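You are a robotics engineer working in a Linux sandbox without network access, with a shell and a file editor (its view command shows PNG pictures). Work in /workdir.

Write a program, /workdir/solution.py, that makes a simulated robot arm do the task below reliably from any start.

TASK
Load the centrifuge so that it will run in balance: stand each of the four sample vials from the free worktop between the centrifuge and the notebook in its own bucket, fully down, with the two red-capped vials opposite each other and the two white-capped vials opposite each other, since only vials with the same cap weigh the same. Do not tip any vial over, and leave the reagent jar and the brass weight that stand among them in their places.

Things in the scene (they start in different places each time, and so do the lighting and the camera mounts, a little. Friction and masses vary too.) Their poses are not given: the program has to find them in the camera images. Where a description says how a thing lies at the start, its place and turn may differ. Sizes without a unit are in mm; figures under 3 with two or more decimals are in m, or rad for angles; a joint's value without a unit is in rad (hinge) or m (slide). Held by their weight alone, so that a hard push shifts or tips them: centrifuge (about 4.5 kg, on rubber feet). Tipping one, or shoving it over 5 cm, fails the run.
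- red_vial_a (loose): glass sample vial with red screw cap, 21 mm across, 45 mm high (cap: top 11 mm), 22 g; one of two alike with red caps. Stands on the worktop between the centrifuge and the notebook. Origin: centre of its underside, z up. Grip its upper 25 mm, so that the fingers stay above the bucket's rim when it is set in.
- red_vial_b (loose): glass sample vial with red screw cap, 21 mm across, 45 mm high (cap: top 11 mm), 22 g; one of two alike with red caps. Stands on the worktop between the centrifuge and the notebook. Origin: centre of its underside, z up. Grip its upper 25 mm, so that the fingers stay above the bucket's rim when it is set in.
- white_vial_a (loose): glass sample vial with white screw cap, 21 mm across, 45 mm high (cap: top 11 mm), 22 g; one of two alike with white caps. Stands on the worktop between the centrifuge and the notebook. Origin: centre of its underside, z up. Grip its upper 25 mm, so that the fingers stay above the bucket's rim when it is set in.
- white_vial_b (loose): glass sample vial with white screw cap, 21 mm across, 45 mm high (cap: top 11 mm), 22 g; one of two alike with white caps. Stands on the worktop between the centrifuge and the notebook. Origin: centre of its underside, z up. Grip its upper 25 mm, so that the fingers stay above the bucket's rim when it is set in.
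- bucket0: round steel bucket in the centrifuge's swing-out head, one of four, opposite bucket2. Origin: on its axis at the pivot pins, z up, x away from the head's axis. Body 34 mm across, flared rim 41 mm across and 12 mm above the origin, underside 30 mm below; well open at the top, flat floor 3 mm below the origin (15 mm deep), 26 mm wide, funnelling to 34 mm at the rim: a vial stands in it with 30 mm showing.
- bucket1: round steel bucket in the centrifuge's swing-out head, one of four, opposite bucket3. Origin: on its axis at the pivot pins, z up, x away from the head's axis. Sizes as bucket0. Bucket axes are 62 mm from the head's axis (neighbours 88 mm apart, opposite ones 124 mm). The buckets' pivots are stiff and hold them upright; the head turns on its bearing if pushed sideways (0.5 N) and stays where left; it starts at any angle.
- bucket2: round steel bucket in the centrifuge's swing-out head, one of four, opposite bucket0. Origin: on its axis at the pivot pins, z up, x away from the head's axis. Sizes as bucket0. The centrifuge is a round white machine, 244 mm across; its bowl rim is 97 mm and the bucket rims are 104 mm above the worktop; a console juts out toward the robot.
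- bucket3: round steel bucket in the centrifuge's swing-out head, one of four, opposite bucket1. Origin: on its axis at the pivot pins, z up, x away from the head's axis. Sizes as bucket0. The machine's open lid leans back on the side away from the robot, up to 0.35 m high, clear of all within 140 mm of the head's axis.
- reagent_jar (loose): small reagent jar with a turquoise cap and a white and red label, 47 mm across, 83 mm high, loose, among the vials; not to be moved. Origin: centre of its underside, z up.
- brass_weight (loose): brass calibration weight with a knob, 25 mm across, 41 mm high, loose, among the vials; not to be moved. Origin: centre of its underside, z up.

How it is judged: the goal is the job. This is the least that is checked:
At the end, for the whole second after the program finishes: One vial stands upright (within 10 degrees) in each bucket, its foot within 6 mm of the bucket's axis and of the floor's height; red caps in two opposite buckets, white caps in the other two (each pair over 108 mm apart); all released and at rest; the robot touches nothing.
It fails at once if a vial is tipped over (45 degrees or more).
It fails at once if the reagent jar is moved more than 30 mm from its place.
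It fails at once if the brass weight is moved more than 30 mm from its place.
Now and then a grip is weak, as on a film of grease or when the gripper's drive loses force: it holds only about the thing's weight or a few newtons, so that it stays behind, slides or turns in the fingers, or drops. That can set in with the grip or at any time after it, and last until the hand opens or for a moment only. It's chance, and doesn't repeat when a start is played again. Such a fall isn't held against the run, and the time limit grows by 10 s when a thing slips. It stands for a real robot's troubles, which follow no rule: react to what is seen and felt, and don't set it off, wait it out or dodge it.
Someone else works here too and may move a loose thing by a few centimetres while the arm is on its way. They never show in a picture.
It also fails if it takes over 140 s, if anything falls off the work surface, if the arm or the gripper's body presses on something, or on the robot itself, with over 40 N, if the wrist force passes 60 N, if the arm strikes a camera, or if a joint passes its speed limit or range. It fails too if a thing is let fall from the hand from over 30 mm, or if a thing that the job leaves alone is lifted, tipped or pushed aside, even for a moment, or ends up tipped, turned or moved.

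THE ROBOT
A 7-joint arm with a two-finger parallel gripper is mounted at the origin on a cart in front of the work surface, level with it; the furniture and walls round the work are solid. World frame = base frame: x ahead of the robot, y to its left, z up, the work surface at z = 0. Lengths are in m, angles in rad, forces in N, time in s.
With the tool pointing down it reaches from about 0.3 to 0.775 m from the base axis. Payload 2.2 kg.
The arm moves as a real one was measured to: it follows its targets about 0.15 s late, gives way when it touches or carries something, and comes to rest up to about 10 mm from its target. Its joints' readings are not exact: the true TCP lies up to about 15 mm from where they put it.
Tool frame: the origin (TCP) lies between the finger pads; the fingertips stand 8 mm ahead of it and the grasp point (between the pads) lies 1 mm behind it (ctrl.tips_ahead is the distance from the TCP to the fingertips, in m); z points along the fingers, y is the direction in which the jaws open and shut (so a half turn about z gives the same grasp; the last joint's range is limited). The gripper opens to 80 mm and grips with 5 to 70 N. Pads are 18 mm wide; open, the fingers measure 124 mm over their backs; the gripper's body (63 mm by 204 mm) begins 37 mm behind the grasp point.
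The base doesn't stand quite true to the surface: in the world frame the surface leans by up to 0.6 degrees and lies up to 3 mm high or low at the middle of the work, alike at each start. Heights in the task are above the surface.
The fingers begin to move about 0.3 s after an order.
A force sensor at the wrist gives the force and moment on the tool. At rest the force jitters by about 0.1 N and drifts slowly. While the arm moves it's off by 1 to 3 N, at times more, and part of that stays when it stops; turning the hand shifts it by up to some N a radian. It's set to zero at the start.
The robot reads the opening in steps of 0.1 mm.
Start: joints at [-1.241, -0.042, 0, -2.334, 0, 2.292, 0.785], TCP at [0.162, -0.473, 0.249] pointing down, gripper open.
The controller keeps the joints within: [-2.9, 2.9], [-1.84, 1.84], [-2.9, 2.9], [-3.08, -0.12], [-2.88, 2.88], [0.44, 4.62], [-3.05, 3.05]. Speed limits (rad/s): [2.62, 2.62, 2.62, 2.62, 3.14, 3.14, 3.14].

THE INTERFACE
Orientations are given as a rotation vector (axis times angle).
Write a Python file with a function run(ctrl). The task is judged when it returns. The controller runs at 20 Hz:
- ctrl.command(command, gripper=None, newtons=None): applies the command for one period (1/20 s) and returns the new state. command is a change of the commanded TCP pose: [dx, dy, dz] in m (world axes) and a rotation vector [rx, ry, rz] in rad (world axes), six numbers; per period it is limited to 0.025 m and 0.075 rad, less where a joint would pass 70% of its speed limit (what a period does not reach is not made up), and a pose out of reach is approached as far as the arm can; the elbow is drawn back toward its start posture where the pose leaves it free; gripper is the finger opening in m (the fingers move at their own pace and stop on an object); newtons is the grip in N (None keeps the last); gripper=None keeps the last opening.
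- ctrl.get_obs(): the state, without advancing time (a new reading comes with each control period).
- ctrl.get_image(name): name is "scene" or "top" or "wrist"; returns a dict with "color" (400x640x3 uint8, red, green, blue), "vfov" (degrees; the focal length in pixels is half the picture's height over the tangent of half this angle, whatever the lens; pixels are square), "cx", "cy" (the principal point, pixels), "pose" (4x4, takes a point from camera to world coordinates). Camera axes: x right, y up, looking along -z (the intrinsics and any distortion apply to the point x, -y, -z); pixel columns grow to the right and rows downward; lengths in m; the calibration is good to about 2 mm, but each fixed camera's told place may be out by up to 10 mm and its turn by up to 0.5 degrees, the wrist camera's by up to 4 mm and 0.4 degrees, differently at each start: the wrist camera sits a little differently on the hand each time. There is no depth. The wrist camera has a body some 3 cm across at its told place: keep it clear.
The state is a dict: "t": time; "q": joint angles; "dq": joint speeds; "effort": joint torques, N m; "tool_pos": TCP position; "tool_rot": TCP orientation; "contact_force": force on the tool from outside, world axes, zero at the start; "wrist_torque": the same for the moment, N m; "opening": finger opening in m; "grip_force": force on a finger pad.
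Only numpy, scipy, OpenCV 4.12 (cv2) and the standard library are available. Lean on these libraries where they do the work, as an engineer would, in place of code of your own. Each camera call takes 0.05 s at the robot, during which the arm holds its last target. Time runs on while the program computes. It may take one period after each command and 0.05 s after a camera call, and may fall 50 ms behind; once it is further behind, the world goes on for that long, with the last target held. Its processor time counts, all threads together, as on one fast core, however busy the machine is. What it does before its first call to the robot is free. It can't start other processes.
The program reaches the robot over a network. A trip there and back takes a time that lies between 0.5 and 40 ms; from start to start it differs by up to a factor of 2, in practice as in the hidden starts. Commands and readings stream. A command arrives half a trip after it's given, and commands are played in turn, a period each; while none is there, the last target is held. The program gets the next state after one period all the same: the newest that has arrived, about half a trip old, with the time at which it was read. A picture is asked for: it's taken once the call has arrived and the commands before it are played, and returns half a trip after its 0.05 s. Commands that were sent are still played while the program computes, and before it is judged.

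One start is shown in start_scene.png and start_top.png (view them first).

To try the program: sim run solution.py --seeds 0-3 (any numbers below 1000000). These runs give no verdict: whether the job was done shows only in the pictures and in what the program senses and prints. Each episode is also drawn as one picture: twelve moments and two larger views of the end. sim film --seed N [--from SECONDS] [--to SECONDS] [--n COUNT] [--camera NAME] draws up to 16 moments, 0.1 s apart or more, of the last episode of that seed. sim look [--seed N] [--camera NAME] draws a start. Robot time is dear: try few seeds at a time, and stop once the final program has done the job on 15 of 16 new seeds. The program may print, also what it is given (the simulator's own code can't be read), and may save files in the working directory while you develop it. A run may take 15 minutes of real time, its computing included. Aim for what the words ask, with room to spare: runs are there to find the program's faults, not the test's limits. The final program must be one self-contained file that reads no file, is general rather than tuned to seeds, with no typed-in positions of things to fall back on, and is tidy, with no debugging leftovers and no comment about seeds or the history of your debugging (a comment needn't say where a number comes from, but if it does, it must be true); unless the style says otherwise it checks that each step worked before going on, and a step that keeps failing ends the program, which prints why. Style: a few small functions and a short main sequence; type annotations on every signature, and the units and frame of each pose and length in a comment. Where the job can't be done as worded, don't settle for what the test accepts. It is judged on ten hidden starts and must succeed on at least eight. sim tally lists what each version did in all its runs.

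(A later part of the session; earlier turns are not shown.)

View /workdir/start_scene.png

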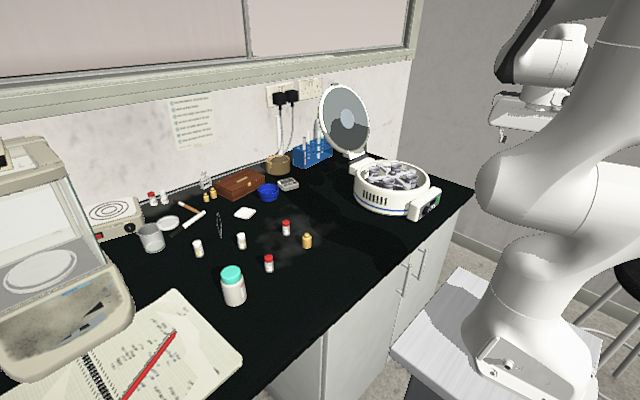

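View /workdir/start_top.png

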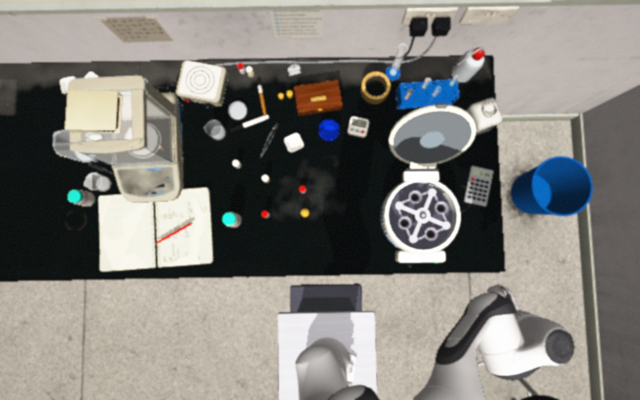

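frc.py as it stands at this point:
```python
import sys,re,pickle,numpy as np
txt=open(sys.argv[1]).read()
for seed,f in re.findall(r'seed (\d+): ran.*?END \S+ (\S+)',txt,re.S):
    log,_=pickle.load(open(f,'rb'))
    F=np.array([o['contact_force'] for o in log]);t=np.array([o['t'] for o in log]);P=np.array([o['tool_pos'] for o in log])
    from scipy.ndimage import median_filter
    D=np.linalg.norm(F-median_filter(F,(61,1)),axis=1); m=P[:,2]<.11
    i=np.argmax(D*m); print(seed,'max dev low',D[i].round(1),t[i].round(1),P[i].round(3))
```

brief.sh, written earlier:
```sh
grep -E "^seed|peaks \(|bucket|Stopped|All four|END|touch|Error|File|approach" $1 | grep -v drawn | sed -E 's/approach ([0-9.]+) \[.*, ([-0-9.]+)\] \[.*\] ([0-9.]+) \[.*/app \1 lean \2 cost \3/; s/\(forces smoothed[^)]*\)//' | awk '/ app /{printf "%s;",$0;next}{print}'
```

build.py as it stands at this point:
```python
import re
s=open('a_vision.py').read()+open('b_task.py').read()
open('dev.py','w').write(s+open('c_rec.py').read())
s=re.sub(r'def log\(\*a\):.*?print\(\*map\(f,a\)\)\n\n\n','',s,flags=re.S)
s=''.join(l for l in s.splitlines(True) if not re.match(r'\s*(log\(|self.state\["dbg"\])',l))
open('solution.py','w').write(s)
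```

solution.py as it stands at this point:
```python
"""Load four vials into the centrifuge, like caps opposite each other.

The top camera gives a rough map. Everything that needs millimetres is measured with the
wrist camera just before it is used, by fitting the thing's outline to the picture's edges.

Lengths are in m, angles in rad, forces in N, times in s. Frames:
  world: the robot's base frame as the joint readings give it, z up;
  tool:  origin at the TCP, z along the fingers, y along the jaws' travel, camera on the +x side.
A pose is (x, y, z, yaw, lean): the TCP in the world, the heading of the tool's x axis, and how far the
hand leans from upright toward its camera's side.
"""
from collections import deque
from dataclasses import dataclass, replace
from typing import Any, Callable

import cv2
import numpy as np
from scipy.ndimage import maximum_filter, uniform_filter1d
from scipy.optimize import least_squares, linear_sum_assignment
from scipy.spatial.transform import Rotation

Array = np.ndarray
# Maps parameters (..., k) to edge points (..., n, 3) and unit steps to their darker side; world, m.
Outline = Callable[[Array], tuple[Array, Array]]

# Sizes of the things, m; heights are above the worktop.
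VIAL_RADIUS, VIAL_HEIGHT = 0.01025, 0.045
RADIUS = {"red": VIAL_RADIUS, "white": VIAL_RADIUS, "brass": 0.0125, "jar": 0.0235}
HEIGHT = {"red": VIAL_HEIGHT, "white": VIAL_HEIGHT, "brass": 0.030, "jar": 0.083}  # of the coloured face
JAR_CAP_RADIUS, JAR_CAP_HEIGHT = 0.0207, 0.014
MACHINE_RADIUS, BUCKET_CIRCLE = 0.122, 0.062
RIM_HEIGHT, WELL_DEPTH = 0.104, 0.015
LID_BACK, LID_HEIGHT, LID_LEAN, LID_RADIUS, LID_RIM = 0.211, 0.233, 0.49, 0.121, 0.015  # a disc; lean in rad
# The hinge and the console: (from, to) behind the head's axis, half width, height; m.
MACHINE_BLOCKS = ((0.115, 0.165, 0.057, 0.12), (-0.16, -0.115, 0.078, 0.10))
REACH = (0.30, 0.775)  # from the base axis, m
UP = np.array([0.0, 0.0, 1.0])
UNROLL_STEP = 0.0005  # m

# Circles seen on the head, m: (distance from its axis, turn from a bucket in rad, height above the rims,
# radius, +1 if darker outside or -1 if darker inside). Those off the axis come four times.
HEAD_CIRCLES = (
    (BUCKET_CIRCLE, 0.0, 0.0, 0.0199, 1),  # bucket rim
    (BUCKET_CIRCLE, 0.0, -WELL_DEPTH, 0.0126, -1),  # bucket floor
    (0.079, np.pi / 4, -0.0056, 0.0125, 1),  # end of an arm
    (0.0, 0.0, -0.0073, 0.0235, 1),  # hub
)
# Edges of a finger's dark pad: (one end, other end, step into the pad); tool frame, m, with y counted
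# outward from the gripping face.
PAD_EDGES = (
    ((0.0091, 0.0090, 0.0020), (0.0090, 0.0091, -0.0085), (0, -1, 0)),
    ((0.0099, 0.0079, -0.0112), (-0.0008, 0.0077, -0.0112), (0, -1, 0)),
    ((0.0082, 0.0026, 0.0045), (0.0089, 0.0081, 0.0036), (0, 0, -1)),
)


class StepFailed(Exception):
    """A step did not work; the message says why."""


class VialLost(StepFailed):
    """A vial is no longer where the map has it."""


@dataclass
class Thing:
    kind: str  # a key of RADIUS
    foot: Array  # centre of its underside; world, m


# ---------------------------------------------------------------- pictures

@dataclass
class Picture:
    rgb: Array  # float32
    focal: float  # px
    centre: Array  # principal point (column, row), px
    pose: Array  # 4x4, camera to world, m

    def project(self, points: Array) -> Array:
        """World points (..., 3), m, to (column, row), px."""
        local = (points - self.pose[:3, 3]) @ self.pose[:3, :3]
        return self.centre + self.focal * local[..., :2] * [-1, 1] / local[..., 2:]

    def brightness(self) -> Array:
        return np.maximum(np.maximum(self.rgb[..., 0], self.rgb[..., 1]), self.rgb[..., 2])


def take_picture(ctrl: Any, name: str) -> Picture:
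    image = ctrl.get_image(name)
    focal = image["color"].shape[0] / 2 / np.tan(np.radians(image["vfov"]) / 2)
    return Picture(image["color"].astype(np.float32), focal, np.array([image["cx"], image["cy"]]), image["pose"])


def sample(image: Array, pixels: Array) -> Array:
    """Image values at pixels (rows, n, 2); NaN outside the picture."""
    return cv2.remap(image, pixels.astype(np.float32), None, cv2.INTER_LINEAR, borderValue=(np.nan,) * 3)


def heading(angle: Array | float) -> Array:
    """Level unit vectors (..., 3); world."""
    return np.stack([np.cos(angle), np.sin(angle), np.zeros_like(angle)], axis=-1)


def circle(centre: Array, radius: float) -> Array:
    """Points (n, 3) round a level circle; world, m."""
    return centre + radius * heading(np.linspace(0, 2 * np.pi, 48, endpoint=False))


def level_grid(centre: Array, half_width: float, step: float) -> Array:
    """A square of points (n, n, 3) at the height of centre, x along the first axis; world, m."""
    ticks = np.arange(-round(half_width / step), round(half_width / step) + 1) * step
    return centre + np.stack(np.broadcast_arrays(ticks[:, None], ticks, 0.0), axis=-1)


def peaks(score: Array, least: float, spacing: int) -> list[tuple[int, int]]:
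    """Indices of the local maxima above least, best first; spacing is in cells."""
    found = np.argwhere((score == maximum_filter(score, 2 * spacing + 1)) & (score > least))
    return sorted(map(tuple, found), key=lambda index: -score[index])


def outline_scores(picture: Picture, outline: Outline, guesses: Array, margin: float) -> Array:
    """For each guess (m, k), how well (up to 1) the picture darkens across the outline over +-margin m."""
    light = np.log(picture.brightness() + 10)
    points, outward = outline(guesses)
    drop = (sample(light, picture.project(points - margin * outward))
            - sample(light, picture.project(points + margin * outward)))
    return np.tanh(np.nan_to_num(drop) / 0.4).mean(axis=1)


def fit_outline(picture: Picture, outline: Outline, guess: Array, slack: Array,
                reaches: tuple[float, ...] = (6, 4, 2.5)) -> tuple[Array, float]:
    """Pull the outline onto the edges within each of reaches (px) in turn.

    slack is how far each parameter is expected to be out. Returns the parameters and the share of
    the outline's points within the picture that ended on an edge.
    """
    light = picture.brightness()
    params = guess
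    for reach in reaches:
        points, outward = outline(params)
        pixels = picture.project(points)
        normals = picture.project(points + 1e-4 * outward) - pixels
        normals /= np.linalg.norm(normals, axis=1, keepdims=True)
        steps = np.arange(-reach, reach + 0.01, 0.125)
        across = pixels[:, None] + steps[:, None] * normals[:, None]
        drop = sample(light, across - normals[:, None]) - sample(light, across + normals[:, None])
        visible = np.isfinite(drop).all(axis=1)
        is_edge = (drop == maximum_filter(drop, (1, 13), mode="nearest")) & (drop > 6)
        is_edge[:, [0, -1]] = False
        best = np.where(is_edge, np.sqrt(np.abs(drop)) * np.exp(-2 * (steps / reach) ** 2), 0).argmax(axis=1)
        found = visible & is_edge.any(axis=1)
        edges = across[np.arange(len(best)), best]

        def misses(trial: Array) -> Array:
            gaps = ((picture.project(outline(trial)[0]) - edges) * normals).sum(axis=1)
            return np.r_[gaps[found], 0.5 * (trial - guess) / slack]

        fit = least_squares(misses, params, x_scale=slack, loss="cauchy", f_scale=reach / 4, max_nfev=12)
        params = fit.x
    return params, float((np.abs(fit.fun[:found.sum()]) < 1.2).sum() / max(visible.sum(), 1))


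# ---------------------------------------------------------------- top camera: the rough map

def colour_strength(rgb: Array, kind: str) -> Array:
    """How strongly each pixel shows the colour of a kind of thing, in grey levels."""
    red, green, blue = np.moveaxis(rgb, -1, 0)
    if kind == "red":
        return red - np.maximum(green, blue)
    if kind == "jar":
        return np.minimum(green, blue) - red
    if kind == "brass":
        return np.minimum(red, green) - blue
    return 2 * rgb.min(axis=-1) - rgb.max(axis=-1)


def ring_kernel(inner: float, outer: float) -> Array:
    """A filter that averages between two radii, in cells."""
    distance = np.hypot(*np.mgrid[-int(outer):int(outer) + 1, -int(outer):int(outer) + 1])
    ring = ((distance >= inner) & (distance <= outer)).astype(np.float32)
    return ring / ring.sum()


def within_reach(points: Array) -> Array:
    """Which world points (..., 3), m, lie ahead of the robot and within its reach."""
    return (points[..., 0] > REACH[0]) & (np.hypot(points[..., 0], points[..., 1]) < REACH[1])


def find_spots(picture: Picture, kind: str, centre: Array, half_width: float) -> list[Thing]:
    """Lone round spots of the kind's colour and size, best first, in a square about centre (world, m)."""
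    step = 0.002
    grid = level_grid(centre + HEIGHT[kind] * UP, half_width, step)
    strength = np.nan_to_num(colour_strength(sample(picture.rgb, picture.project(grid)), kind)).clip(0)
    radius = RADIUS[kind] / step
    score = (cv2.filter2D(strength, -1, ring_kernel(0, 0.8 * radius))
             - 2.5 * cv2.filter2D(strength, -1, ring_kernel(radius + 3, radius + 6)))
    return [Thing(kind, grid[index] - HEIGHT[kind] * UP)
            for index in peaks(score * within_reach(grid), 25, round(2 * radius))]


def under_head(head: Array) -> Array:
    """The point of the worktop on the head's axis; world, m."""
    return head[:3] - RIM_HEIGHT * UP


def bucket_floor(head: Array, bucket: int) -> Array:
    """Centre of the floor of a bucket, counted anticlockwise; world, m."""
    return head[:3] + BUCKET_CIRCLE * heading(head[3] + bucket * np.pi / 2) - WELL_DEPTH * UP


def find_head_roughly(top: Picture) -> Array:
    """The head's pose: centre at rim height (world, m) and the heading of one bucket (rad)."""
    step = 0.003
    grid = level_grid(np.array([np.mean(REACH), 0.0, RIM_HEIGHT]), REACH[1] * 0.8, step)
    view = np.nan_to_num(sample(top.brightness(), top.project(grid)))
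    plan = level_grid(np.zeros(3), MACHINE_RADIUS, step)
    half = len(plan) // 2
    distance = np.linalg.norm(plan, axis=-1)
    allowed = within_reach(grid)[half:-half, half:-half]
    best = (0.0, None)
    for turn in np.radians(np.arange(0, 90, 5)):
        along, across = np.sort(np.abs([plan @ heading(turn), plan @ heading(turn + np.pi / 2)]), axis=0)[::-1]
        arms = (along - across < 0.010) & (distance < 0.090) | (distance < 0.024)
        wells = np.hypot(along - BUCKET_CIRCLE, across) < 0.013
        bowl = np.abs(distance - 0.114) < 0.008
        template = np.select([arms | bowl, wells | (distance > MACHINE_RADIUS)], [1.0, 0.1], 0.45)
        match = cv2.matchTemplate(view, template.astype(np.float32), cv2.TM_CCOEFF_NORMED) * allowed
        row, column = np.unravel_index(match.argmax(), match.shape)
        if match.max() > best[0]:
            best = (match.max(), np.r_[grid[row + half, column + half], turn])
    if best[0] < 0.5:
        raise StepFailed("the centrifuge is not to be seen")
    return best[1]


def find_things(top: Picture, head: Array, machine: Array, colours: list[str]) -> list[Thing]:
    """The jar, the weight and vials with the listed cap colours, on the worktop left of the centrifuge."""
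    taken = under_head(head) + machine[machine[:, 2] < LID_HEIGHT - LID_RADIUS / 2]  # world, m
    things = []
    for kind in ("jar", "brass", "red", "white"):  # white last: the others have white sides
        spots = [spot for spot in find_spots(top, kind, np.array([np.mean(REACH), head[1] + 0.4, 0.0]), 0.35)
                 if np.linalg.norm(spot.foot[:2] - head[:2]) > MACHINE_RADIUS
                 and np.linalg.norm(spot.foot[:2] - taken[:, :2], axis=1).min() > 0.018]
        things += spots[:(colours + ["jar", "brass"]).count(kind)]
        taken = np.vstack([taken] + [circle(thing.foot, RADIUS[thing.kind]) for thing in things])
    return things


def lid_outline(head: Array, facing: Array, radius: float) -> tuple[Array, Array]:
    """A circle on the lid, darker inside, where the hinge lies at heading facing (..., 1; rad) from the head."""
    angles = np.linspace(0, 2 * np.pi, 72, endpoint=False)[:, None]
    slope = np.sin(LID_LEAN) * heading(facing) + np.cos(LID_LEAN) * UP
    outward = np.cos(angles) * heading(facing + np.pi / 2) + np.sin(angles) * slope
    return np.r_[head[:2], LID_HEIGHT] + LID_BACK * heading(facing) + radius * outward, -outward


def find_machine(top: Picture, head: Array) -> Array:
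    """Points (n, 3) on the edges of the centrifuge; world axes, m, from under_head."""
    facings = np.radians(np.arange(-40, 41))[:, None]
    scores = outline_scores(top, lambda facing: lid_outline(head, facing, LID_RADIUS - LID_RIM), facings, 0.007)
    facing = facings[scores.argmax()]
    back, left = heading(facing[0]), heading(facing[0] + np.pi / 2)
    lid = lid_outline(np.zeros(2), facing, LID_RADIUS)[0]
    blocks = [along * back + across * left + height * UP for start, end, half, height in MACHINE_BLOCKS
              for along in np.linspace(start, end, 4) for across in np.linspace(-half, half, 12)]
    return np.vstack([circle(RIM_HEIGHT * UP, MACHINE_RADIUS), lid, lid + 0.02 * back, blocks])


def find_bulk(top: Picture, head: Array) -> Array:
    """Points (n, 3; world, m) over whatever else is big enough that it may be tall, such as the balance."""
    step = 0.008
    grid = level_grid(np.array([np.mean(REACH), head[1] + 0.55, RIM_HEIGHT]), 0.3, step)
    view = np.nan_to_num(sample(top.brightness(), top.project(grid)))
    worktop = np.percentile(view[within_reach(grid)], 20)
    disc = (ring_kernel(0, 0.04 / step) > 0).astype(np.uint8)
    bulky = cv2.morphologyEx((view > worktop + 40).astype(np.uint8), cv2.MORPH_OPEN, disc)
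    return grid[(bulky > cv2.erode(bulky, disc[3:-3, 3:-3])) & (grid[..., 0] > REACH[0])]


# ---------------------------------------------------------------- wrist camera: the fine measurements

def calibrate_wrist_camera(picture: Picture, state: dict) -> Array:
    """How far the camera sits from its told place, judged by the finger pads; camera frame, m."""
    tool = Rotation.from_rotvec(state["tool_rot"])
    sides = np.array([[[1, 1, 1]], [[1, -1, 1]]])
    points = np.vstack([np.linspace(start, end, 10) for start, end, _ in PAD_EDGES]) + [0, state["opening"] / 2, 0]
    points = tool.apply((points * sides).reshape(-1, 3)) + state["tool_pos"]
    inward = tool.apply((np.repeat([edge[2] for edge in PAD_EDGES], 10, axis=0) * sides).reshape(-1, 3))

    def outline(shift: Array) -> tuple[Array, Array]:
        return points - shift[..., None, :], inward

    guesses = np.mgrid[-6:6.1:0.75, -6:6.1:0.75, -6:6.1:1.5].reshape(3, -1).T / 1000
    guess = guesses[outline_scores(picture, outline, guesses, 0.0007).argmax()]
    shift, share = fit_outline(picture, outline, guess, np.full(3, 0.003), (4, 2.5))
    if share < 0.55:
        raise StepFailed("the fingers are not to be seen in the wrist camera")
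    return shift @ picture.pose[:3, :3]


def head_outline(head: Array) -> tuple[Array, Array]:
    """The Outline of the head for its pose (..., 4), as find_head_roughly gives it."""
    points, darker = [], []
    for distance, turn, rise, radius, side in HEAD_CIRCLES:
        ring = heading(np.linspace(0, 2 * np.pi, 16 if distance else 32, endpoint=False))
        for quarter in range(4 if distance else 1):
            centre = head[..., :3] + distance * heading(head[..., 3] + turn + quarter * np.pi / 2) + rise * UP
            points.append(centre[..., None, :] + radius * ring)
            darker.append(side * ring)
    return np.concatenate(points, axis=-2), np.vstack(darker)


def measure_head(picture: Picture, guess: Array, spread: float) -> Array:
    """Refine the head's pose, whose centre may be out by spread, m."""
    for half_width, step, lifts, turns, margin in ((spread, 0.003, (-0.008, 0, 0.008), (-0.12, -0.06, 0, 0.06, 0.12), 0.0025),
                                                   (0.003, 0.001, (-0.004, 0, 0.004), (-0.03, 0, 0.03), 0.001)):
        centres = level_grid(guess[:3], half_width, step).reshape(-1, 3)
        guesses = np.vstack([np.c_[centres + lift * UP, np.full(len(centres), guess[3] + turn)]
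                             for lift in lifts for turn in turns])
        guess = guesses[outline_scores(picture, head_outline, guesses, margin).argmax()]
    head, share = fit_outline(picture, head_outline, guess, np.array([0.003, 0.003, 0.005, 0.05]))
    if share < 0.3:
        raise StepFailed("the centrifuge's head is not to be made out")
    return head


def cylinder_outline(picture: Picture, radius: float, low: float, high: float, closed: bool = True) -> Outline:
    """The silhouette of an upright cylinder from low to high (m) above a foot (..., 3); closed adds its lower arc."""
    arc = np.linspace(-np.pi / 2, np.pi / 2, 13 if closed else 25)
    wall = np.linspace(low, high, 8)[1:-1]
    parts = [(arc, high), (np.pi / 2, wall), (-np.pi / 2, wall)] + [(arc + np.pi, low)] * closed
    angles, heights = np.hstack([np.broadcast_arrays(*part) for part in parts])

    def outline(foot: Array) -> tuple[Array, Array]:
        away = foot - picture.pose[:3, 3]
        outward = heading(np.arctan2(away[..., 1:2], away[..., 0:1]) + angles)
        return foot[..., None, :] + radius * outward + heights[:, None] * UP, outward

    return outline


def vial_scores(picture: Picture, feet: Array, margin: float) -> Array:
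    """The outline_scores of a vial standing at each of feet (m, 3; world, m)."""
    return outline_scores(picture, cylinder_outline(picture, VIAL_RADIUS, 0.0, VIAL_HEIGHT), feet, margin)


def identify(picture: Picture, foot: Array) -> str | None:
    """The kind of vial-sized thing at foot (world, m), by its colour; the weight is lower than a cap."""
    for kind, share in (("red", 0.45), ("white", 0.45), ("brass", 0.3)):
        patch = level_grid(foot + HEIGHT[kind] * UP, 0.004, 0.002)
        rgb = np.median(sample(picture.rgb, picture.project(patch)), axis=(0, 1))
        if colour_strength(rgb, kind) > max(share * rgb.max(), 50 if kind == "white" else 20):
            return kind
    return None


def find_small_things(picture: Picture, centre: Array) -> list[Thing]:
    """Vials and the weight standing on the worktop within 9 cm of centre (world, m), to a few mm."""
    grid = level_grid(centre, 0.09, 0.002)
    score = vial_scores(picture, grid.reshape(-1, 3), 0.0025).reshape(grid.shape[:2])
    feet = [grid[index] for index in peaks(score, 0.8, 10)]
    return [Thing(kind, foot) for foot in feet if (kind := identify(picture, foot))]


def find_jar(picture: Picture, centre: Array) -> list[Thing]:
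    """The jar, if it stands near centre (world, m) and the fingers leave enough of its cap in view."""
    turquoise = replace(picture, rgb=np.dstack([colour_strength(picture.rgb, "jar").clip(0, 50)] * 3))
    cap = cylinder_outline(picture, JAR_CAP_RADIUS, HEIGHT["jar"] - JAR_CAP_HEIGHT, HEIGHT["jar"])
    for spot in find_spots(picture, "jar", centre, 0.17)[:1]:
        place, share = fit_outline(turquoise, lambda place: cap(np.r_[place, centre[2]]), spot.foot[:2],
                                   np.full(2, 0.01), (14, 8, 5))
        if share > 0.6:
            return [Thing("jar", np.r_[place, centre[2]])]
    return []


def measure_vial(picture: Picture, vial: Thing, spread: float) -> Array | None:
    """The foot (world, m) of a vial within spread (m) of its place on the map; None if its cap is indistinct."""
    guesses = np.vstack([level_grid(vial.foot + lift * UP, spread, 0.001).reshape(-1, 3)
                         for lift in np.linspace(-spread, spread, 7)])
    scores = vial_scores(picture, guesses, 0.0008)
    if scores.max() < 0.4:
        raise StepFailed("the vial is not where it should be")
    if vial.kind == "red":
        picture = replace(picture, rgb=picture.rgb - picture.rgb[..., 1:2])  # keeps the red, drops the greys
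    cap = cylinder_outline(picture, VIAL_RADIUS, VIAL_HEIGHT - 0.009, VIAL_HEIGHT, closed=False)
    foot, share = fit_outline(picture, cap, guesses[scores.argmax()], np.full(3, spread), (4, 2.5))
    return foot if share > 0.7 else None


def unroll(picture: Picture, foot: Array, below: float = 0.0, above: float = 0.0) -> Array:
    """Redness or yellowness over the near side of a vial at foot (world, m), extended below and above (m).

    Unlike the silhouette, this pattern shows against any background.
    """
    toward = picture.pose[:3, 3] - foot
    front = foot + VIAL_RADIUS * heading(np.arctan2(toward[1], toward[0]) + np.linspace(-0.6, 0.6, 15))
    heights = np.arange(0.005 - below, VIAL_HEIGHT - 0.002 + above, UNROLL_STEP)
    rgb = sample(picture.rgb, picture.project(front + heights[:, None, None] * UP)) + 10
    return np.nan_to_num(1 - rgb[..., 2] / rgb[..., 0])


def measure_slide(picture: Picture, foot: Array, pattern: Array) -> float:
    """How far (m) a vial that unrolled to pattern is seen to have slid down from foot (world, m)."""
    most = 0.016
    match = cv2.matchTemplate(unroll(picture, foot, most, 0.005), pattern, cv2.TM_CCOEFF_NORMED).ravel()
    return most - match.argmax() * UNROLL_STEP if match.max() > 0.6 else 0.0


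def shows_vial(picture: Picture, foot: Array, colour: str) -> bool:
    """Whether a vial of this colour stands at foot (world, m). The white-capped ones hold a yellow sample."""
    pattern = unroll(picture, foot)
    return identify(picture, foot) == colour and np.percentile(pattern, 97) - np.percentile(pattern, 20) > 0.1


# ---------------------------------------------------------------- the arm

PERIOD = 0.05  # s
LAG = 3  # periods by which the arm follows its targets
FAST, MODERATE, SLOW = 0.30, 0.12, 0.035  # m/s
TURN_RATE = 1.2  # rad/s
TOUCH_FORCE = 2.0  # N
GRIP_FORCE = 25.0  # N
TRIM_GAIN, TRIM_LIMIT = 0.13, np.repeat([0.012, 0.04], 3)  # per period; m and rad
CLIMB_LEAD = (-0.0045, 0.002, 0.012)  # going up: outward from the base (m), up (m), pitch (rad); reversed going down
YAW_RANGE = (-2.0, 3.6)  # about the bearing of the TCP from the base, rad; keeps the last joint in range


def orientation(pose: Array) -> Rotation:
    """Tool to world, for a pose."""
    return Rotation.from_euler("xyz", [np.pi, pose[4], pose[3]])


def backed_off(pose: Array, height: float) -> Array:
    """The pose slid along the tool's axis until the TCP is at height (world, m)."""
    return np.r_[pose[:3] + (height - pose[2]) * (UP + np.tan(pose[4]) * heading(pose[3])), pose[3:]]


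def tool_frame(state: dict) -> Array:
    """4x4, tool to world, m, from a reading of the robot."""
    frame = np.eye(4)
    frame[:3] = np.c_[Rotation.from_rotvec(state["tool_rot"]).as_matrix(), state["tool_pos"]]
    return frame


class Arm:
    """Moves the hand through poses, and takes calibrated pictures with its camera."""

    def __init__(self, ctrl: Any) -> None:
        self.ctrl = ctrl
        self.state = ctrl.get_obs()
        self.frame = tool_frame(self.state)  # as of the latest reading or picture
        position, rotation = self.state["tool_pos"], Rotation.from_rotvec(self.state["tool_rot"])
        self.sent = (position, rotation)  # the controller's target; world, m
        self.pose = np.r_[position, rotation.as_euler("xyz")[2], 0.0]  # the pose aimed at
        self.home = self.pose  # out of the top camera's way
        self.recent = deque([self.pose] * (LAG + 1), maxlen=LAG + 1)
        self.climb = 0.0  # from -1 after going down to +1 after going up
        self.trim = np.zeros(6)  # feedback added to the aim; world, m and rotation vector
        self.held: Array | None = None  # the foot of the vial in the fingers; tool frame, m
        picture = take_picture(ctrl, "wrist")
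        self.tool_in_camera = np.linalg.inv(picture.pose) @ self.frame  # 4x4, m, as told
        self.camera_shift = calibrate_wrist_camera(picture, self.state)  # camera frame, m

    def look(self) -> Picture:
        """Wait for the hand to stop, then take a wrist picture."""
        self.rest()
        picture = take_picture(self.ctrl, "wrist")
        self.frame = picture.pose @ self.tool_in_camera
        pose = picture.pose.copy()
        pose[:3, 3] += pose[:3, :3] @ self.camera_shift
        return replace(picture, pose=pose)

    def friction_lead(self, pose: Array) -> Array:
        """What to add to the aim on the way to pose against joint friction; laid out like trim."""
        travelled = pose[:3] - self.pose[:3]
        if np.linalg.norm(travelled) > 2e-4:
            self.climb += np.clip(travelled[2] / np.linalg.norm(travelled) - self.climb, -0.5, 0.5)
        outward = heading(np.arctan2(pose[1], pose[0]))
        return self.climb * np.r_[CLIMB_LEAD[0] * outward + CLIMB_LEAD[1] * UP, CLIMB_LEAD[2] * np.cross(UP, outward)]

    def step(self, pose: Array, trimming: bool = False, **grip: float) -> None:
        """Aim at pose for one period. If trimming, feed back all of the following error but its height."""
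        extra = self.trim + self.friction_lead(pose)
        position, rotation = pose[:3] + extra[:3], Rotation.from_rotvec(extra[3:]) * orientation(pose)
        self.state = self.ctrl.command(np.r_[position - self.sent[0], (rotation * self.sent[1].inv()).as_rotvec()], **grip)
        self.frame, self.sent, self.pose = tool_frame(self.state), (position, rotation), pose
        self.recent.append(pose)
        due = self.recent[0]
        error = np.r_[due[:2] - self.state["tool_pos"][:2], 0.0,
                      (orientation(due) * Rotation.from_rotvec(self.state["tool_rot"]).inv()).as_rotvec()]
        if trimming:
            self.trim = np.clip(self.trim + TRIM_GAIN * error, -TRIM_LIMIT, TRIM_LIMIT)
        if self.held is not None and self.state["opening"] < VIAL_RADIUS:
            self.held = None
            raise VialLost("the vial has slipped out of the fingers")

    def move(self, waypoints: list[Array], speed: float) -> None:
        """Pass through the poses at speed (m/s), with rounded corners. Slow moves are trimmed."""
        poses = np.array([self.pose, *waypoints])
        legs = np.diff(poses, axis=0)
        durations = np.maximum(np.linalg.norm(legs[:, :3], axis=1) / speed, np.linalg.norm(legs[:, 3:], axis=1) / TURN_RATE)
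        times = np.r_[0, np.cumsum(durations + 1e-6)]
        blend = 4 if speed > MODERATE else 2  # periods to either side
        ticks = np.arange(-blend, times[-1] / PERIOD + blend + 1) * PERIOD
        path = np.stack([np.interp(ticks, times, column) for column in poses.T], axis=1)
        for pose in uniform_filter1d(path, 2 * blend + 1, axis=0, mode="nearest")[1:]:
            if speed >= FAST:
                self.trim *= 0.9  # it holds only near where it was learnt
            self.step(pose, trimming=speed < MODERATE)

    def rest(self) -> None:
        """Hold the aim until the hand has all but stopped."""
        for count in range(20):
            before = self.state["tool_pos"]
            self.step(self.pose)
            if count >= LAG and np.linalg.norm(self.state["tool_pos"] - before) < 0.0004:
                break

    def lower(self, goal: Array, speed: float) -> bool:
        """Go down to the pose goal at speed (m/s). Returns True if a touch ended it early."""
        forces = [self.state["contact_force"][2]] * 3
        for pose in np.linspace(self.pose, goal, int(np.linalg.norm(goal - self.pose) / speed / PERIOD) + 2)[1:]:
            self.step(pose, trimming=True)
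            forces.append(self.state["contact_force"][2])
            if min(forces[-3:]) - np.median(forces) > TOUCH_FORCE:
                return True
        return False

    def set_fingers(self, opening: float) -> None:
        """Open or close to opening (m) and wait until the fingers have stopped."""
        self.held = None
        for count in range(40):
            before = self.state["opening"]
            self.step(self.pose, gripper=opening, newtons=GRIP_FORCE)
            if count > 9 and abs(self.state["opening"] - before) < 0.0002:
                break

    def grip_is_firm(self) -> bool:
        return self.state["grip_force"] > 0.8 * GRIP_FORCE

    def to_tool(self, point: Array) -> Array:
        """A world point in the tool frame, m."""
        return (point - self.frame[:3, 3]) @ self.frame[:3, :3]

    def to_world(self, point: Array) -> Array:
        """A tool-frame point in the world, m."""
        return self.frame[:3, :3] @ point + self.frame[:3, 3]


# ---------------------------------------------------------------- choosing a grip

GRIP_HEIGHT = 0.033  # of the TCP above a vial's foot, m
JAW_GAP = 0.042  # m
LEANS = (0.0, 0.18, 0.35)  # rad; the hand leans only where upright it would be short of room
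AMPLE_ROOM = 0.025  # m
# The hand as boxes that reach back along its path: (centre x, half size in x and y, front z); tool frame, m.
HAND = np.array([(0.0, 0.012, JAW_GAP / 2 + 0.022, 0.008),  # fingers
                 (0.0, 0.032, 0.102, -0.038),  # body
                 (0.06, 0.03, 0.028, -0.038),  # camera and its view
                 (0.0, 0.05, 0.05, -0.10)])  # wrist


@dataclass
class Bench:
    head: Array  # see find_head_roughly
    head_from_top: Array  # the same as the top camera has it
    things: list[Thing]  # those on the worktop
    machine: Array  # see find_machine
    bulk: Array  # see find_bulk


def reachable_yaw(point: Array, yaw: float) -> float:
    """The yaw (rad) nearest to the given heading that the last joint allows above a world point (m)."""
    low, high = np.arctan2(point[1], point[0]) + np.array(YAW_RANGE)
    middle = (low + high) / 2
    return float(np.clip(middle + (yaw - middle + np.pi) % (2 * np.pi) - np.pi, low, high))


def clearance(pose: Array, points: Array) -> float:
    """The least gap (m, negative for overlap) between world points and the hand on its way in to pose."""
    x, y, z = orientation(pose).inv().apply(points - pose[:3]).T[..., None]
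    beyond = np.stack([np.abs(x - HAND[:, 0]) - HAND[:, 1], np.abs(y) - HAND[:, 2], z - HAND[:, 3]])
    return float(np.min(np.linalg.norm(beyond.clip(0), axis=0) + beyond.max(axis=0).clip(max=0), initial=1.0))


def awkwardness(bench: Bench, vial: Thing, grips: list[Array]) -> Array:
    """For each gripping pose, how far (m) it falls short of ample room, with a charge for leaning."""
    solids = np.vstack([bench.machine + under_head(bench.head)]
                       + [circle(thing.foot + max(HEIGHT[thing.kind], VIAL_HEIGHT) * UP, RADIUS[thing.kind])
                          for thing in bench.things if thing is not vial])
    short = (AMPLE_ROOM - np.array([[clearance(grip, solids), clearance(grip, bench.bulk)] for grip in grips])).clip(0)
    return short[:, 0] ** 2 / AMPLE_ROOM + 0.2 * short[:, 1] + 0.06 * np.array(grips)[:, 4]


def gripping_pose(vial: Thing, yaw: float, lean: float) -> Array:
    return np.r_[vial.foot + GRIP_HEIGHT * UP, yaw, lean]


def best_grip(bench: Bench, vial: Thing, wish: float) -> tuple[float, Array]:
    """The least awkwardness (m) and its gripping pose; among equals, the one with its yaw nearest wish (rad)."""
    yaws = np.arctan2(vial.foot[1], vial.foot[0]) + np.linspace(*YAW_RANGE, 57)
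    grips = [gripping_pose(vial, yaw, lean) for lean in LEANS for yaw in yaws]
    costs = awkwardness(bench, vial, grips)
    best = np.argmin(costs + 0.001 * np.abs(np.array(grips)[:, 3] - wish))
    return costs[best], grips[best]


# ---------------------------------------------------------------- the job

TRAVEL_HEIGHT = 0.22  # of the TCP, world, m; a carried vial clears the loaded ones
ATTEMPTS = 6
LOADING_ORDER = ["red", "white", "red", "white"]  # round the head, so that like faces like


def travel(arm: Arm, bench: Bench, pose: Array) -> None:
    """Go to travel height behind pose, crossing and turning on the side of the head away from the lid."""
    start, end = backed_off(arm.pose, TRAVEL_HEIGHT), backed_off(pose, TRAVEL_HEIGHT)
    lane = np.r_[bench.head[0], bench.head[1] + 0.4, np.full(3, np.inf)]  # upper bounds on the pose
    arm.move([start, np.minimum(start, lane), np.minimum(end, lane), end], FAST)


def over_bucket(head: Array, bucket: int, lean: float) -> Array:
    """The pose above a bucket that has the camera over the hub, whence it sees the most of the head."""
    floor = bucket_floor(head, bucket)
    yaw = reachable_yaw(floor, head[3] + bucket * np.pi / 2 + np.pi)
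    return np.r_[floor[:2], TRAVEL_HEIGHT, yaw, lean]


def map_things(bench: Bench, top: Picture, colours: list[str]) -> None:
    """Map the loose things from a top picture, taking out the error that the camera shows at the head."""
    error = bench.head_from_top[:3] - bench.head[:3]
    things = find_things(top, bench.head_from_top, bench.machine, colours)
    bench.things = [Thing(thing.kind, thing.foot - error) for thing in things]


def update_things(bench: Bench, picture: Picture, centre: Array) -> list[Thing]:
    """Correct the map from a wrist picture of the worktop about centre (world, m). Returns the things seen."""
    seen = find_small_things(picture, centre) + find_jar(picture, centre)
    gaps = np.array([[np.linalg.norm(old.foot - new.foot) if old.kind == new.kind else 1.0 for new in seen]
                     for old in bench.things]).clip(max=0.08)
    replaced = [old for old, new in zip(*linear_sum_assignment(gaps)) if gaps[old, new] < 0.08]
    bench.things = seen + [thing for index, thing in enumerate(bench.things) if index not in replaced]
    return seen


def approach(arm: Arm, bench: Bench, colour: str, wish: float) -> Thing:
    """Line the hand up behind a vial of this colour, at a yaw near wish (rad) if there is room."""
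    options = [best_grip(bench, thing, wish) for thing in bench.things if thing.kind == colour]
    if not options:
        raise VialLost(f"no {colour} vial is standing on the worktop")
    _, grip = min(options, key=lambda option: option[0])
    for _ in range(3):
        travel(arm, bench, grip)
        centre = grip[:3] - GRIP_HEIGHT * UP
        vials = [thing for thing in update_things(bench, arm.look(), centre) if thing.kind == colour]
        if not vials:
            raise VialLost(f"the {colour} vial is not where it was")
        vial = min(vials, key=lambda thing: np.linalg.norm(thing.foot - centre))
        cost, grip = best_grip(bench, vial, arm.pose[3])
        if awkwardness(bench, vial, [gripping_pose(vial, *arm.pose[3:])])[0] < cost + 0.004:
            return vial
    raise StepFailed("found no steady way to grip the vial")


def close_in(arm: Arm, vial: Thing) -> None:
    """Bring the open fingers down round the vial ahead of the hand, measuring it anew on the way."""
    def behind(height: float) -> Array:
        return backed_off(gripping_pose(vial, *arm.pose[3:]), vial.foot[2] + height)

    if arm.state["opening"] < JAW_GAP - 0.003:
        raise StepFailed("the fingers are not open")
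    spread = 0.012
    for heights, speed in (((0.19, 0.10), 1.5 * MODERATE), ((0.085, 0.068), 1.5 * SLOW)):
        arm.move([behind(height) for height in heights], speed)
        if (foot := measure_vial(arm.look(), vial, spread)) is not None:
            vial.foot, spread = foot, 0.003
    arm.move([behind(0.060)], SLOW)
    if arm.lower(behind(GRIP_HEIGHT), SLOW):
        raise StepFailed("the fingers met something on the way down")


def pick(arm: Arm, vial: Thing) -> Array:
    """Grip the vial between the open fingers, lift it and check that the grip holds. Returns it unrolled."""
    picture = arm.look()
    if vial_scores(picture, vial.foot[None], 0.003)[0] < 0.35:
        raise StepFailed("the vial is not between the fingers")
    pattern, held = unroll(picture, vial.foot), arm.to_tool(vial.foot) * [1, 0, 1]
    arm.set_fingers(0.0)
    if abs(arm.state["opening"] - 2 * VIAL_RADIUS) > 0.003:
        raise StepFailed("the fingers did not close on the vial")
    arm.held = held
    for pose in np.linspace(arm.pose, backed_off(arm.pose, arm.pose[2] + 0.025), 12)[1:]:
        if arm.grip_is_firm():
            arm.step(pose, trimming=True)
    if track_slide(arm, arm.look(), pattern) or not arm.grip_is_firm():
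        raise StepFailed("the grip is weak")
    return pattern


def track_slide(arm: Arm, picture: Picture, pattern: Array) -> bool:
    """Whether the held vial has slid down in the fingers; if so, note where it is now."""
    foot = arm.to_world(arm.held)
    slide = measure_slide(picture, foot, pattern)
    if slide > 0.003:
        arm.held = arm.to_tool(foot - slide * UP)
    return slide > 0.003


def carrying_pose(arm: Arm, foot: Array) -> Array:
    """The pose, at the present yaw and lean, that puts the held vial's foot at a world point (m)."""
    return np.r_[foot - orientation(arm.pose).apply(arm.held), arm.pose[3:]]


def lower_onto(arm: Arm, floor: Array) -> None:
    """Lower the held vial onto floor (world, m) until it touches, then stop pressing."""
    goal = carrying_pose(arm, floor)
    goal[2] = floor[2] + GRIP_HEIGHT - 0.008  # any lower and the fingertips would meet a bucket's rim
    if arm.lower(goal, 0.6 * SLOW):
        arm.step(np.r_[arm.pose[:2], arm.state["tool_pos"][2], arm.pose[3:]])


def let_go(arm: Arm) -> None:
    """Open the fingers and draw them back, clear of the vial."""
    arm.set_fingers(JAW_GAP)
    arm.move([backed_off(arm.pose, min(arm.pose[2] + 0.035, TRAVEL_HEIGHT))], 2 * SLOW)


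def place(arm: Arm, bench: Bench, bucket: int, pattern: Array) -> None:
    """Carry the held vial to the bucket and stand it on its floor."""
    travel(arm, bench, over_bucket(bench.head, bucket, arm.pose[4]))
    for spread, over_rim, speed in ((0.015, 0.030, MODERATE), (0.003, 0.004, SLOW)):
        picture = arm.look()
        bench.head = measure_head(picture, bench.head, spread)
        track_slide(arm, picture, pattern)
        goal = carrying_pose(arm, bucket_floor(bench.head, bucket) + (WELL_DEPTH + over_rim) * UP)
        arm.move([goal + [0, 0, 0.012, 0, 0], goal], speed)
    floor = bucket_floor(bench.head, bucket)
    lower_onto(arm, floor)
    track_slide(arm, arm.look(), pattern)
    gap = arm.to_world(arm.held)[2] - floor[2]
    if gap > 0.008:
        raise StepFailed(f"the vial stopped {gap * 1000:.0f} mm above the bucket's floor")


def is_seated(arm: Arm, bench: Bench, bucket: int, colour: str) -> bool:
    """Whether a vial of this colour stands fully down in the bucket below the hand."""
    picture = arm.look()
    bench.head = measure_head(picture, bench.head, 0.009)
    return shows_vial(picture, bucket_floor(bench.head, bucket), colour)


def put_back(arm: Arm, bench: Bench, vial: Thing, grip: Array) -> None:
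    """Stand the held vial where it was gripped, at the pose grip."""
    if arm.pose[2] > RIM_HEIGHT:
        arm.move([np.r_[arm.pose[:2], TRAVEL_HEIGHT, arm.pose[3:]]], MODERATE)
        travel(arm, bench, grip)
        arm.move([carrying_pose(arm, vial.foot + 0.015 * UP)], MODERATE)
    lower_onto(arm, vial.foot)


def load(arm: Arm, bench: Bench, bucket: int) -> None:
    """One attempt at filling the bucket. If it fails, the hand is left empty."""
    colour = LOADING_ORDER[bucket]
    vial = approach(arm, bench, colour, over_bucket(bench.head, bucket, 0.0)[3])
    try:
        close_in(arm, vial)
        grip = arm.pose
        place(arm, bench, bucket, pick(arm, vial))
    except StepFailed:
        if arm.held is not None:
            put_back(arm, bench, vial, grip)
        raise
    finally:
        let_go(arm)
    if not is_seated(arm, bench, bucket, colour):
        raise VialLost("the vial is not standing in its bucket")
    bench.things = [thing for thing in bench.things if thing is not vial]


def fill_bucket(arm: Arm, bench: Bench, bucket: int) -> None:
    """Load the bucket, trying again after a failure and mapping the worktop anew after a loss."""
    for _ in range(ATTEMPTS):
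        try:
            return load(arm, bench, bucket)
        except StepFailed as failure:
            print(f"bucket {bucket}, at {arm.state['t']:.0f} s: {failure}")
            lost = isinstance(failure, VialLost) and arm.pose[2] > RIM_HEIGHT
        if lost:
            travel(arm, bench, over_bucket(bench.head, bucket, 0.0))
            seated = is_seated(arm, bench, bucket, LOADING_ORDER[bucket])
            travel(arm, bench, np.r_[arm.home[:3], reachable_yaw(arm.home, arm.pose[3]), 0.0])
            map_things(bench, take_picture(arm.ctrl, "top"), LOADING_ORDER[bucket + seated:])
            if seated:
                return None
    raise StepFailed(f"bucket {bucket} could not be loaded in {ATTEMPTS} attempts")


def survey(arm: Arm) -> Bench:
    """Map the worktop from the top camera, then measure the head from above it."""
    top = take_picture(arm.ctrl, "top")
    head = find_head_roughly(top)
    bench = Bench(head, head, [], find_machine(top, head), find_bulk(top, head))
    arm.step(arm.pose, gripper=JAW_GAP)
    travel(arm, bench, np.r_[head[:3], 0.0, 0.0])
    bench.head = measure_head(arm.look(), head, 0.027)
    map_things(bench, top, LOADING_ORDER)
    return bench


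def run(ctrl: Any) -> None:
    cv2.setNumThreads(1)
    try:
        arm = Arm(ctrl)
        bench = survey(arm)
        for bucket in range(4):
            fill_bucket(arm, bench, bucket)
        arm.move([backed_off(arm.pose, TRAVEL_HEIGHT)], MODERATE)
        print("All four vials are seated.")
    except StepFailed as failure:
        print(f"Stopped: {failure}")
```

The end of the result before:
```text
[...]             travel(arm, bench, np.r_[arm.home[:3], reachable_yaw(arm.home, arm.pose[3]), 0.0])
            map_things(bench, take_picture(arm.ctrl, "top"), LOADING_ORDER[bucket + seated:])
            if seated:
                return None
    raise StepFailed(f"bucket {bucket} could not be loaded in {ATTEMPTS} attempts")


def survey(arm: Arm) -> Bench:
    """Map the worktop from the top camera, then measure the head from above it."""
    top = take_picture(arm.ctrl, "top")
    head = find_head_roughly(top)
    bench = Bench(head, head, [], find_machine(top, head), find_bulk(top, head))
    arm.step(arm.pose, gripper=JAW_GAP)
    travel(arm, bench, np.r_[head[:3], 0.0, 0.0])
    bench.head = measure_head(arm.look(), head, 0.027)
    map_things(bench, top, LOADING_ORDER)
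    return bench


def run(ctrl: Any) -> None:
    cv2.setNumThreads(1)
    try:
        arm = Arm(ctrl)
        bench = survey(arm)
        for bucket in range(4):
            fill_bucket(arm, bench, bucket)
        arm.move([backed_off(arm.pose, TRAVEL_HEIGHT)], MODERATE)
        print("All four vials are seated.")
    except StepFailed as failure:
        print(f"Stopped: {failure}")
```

```bash
cd /workdir; python3 - <<'E'
s=open('a_vision.py').read()
s=s.replace('''class VialLost(StepFailed):
    """A vial is no longer where the map has it."""


''','')
s=s.replace('''    for half_width, step, lifts, turns, margin in ((spread, 0.003, (-0.008, 0, 0.008), (-0.12, -0.06, 0, 0.06, 0.12), 0.0025),
                                                   (0.003, 0.001, (-0.004, 0, 0.004), (-0.03, 0, 0.03), 0.001)):
''','''    coarse = (spread, 0.003, (-0.008, 0, 0.008), (-0.12, -0.06, 0, 0.06, 0.12), 0.0025)
    fine = (0.003, 0.001, (-0.004, 0, 0.004), (-0.03, 0, 0.03), 0.001)
    for half_width, step, lifts, turns, margin in (coarse, fine):  # turns in rad, the rest in m
''')
s=s.replace('''name: str) -> Picture:
''','''name: str) -> Picture:
    """A picture from the named camera, at its told pose."""
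''')
s=s.replace("    step = 0.002\n","    step = 0.002  # m\n").replace("    step = 0.003\n","    step = 0.003  # m\n").replace("    step = 0.008\n","    step = 0.008  # m\n").replace("    most = 0.016\n","    most = 0.016  # m\n")
s=s.replace("Points (n, 3; world, m) over whatever else is big enough that it may be tall","Points (n, 3; world, m) round whatever else is so big that it may be tall")
s=s.replace('''"""A circle on the lid, darker inside, where the hinge lies at heading facing (..., 1; rad) from the head."""''','''"""A circle of radius (m) on the lid, darker inside; facing (..., 1; rad) is the heading from head to hinge."""''')
s=s.replace("for each guess (m, k)","for each guess").replace("For each guess (m, k)","For each row of guesses").replace("feet (m, 3; world, m)","feet (n, 3; world, m)")
open('a_vision.py','w').write(s)
s=open('b_task.py').read()
s=s.replace("VialLost(","StepFailed(")
s=s.replace('''            lost = isinstance(failure, VialLost) and arm.pose[2] > RIM_HEIGHT
        if lost:
''','''        if arm.pose[2] > RIM_HEIGHT:  # the failure did not end with the hand just above a standing vial
''').replace("trying again after a failure and mapping the worktop anew after a loss.","trying again after a failure; a vial that has gone astray is looked for first.")
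s=s.replace('''        self.state = self.ctrl.command(np.r_[position - self.sent[0], (rotation * self.sent[1].inv()).as_rotvec()], **grip)
''','''        change = np.r_[position - self.sent[0], (rotation * self.sent[1].inv()).as_rotvec()]
        self.state = self.ctrl.command(change, **grip)
''')
s=s.replace('''        durations = np.maximum(np.linalg.norm(legs[:, :3], axis=1) / speed, np.linalg.norm(legs[:, 3:], axis=1) / TURN_RATE)
''','''        durations = np.maximum(np.linalg.norm(legs[:, :3], axis=1) / speed,
                               np.linalg.norm(legs[:, 3:], axis=1) / TURN_RATE)
''')
s=s.replace('''lean: float) -> Array:
    return np.r_[vial.foot''','''lean: float) -> Array:
    """The pose that grips the vial at this yaw and lean, rad."""
    return np.r_[vial.foot''')
s=s.replace('''    def behind(height: float) -> Array:
''','''    def behind(height: float) -> Array:
        """The pose on the way in with the TCP at height (m) above the vial's foot."""
''').replace("    spread = 0.012\n","    spread = 0.012  # m\n")
s=s.replace("(0.003, 0.004, SLOW)):\n","(0.003, 0.004, SLOW)):  # m, m, m/s\n")
s=s.replace('''"""For each gripping pose, how far (m) it falls short of ample room, with a charge for leaning."""''','''"""For each gripping pose, a cost (m) for falling short of ample room and for leaning."""''')
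s=s.replace("CLIMB_LEAD = (-0.0045, 0.002, 0.012)  # going up: outward from the base (m), up (m), pitch (rad); reversed going down",
"# Offsets joint friction when going up: outward from the base (m), up (m), pitch (rad). Reversed going down.\nCLIMB_LEAD = (-0.0045, 0.002, 0.012)")
s=s.replace("def run(ctrl: Any) -> None:\n",'def run(ctrl: Any) -> None:\n    """Survey the bench and fill the four buckets in turn."""\n')
open('b_task.py','w').write(s)
E
python3 build.py; awk 'length>120{print NR": "length}' solution.py; grep -n "log\b\|dbg\|VialLost" solution.py
python3 - <<'E'
s=open('/workdir/dev.py').read()+'''
LEANS=(0.18,)
_place,_seat,_n=place,is_seated,[0,0]
def place(arm,bench,bucket,pattern):
    _place(arm,bench,bucket,pattern)
    if bucket==0 and not _n[0]: _n[0]=1; raise StepFailed("injected jam")
def is_seated(arm,bench,bucket,colour):
    r=_seat(arm,bench,bucket,colour)
    if bucket==1 and not _n[1]: _n[1]=1; return False
    return r
'''
open('/workdir/inj.py','w').write(s)
E
sim run inj.py --seeds 29 > o3.txt; sh brief.sh o3.txt; grep -E "jar|shows|^    vial|slide" o3.txt; python3 frc.py o3.txt
```

```text
121:    light = np.log(picture.brightness() + 10)
seed 29: ran (114.67 s, 1.89 s of it while the program computed)
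  peaks : {'wrist_N': 6.5, 'joint_speed': 0.68}
    app 5.783 lean 180.0 cost 10.8;    touch 12.358 [-1.8, -0.9, -2.0] [0.3, -0.4, 1.0]
    bucket 0, at 14 s: the grip is weak
    app 16.158 lean 180.0 cost 10.8;    touch 28.35 [1.0, -0.1, 0.1] [-0.5, -0.5, 4.5]
    touch 34.458 [1.0, -0.2, 0.3] [-1.2, -0.1, 6.4]
    bucket 0, at 36 s: injected jam
    app 38.208 lean 180.0 cost 10.8;    touch 50.442 [1.0, -0.0, -0.4] [-0.7, -0.8, 4.5]
    app 55.817 lean 180.0 cost 11.73;    app 59.092 lean 180.0 cost 11.729;    touch 71.6 [1.0, 0.0, 0.1] [-0.7, 0.1, 5.5]
    bucket 1, at 74 s: the vial is not standing in its bucket
    app 79.467 lean 180.0 cost 11.269;    touch 92.058 [1.1, -0.5, 1.2] [-0.5, 0.8, 4.9]
    app 97.642 lean 180.0 cost 18.071;    touch 110.492 [0.3, -0.6, 1.2] [-1.4, -0.6, 4.7]
    All four vials are seated.
    END 113.4 d/r13970681.pkl
    vial [596.5, 27.0, 7.6] [595.6, 28.8, 6.4] 0.907 1.0
    vial [595.6, 28.8, 6.4] [595.8, 30.3, 5.8] 0.901 1.0
    slide 0.5 0.998
    vial [595.8, 28.3, 5.8] [593.7, 28.4, 6.8] 0.907 1.0
    vial [593.7, 28.4, 6.8] [593.8, 29.6, 6.3] 0.903 1.0
    slide 0.5 0.997
    slide 0.0 0.986
    slide 0.0 0.994
    slide 1.0 0.994
    vial [595.8, 25.6, 6.3] [594.8, 28.1, 6.6] 0.908 1.0
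    vial [594.8, 28.1, 6.6] [595.2, 29.7, 5.7] 0.91 1.0
    slide 1.0 0.995
    slide 0.5 0.99
    slide 0.0 0.992
    slide 1.0 0.993
    shows red 0.716
    jar [564.5, 245.0, 7.6] [562.9, 246.5] 0.73
    seen [['white', [450.5, 221.0, 7.6]], ['brass', [480.5, 145.0, 7.6]], ['jar', [562.9, 246.5, 7.6]]] [[552.5, 239.0, 7.6], [464.5, 137.0, 7.6], [436.5, 215.0, 7.6]]
    jar [564.5, 251.0, 7.6] [563.9, 250.5] 0.895
    seen [['white', [450.5, 225.0, 7.6]], ['brass', [478.5, 151.0, 7.6]], ['jar', [563.9, 250.5, 7.6]]] [[450.5, 221.0, 7.6], [480.5, 145.0, 7.6], [562.9, 246.5, 7.6]]
    vial [450.5, 225.0, 7.6] [448.8, 228.3, 6.6] 0.967 1.0
    vial [448.8, 228.3, 6.6] [447.8, 228.8, 5.9] 0.971 1.0
    slide 0.0 0.962
    slide -1.0 0.949
    slide 0.0 0.957
    slide 0.0 0.922
    shows white 0.364
    shows white 0.36
    jar [563.6, 235.7, 7.9] [562.8, 238.6] 0.868
    seen [['red', [553.6, 157.7, 7.9]], ['brass', [479.6, 135.7, 7.9]], ['jar', [562.8, 238.6, 7.9]]] [[553.6, 239.7, 7.9], [465.6, 137.7, 7.9], [543.6, 155.7, 7.9]]
    vial [553.6, 157.7, 7.9] [552.3, 160.3, 6.5] 0.964 1.0
    vial [552.3, 160.3, 6.5] [551.8, 161.5, 6.2] 0.96 0.973
    slide 0.0 0.997
    slide -0.5 0.987
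    slide 0.0 0.989
    slide 0.0 0.994
    shows red 0.713
    jar [567.6, 247.7, 7.9] [567.8, 247.6] 0.947
    seen [['white', [621.6, 271.7, 7.9]], ['jar', [567.8, 247.6, 7.9]]] [[562.8, 238.6, 7.9], [607.6, 265.7, 7.9]]
    vial [621.6, 271.7, 7.9] [620.6, 274.7, 8.1] 0.77 0.973
    vial [620.6, 274.7, 8.1] [619.3, 275.0, 7.4] 0.701 0.757
    slide 0.0 0.874
    slide 0.5 0.862
    slide 0.0 0.838
    slide 0.5 0.87
    shows white 0.36
29 max dev low 6.4 34.5 [0.595 0.03  0.039]
```

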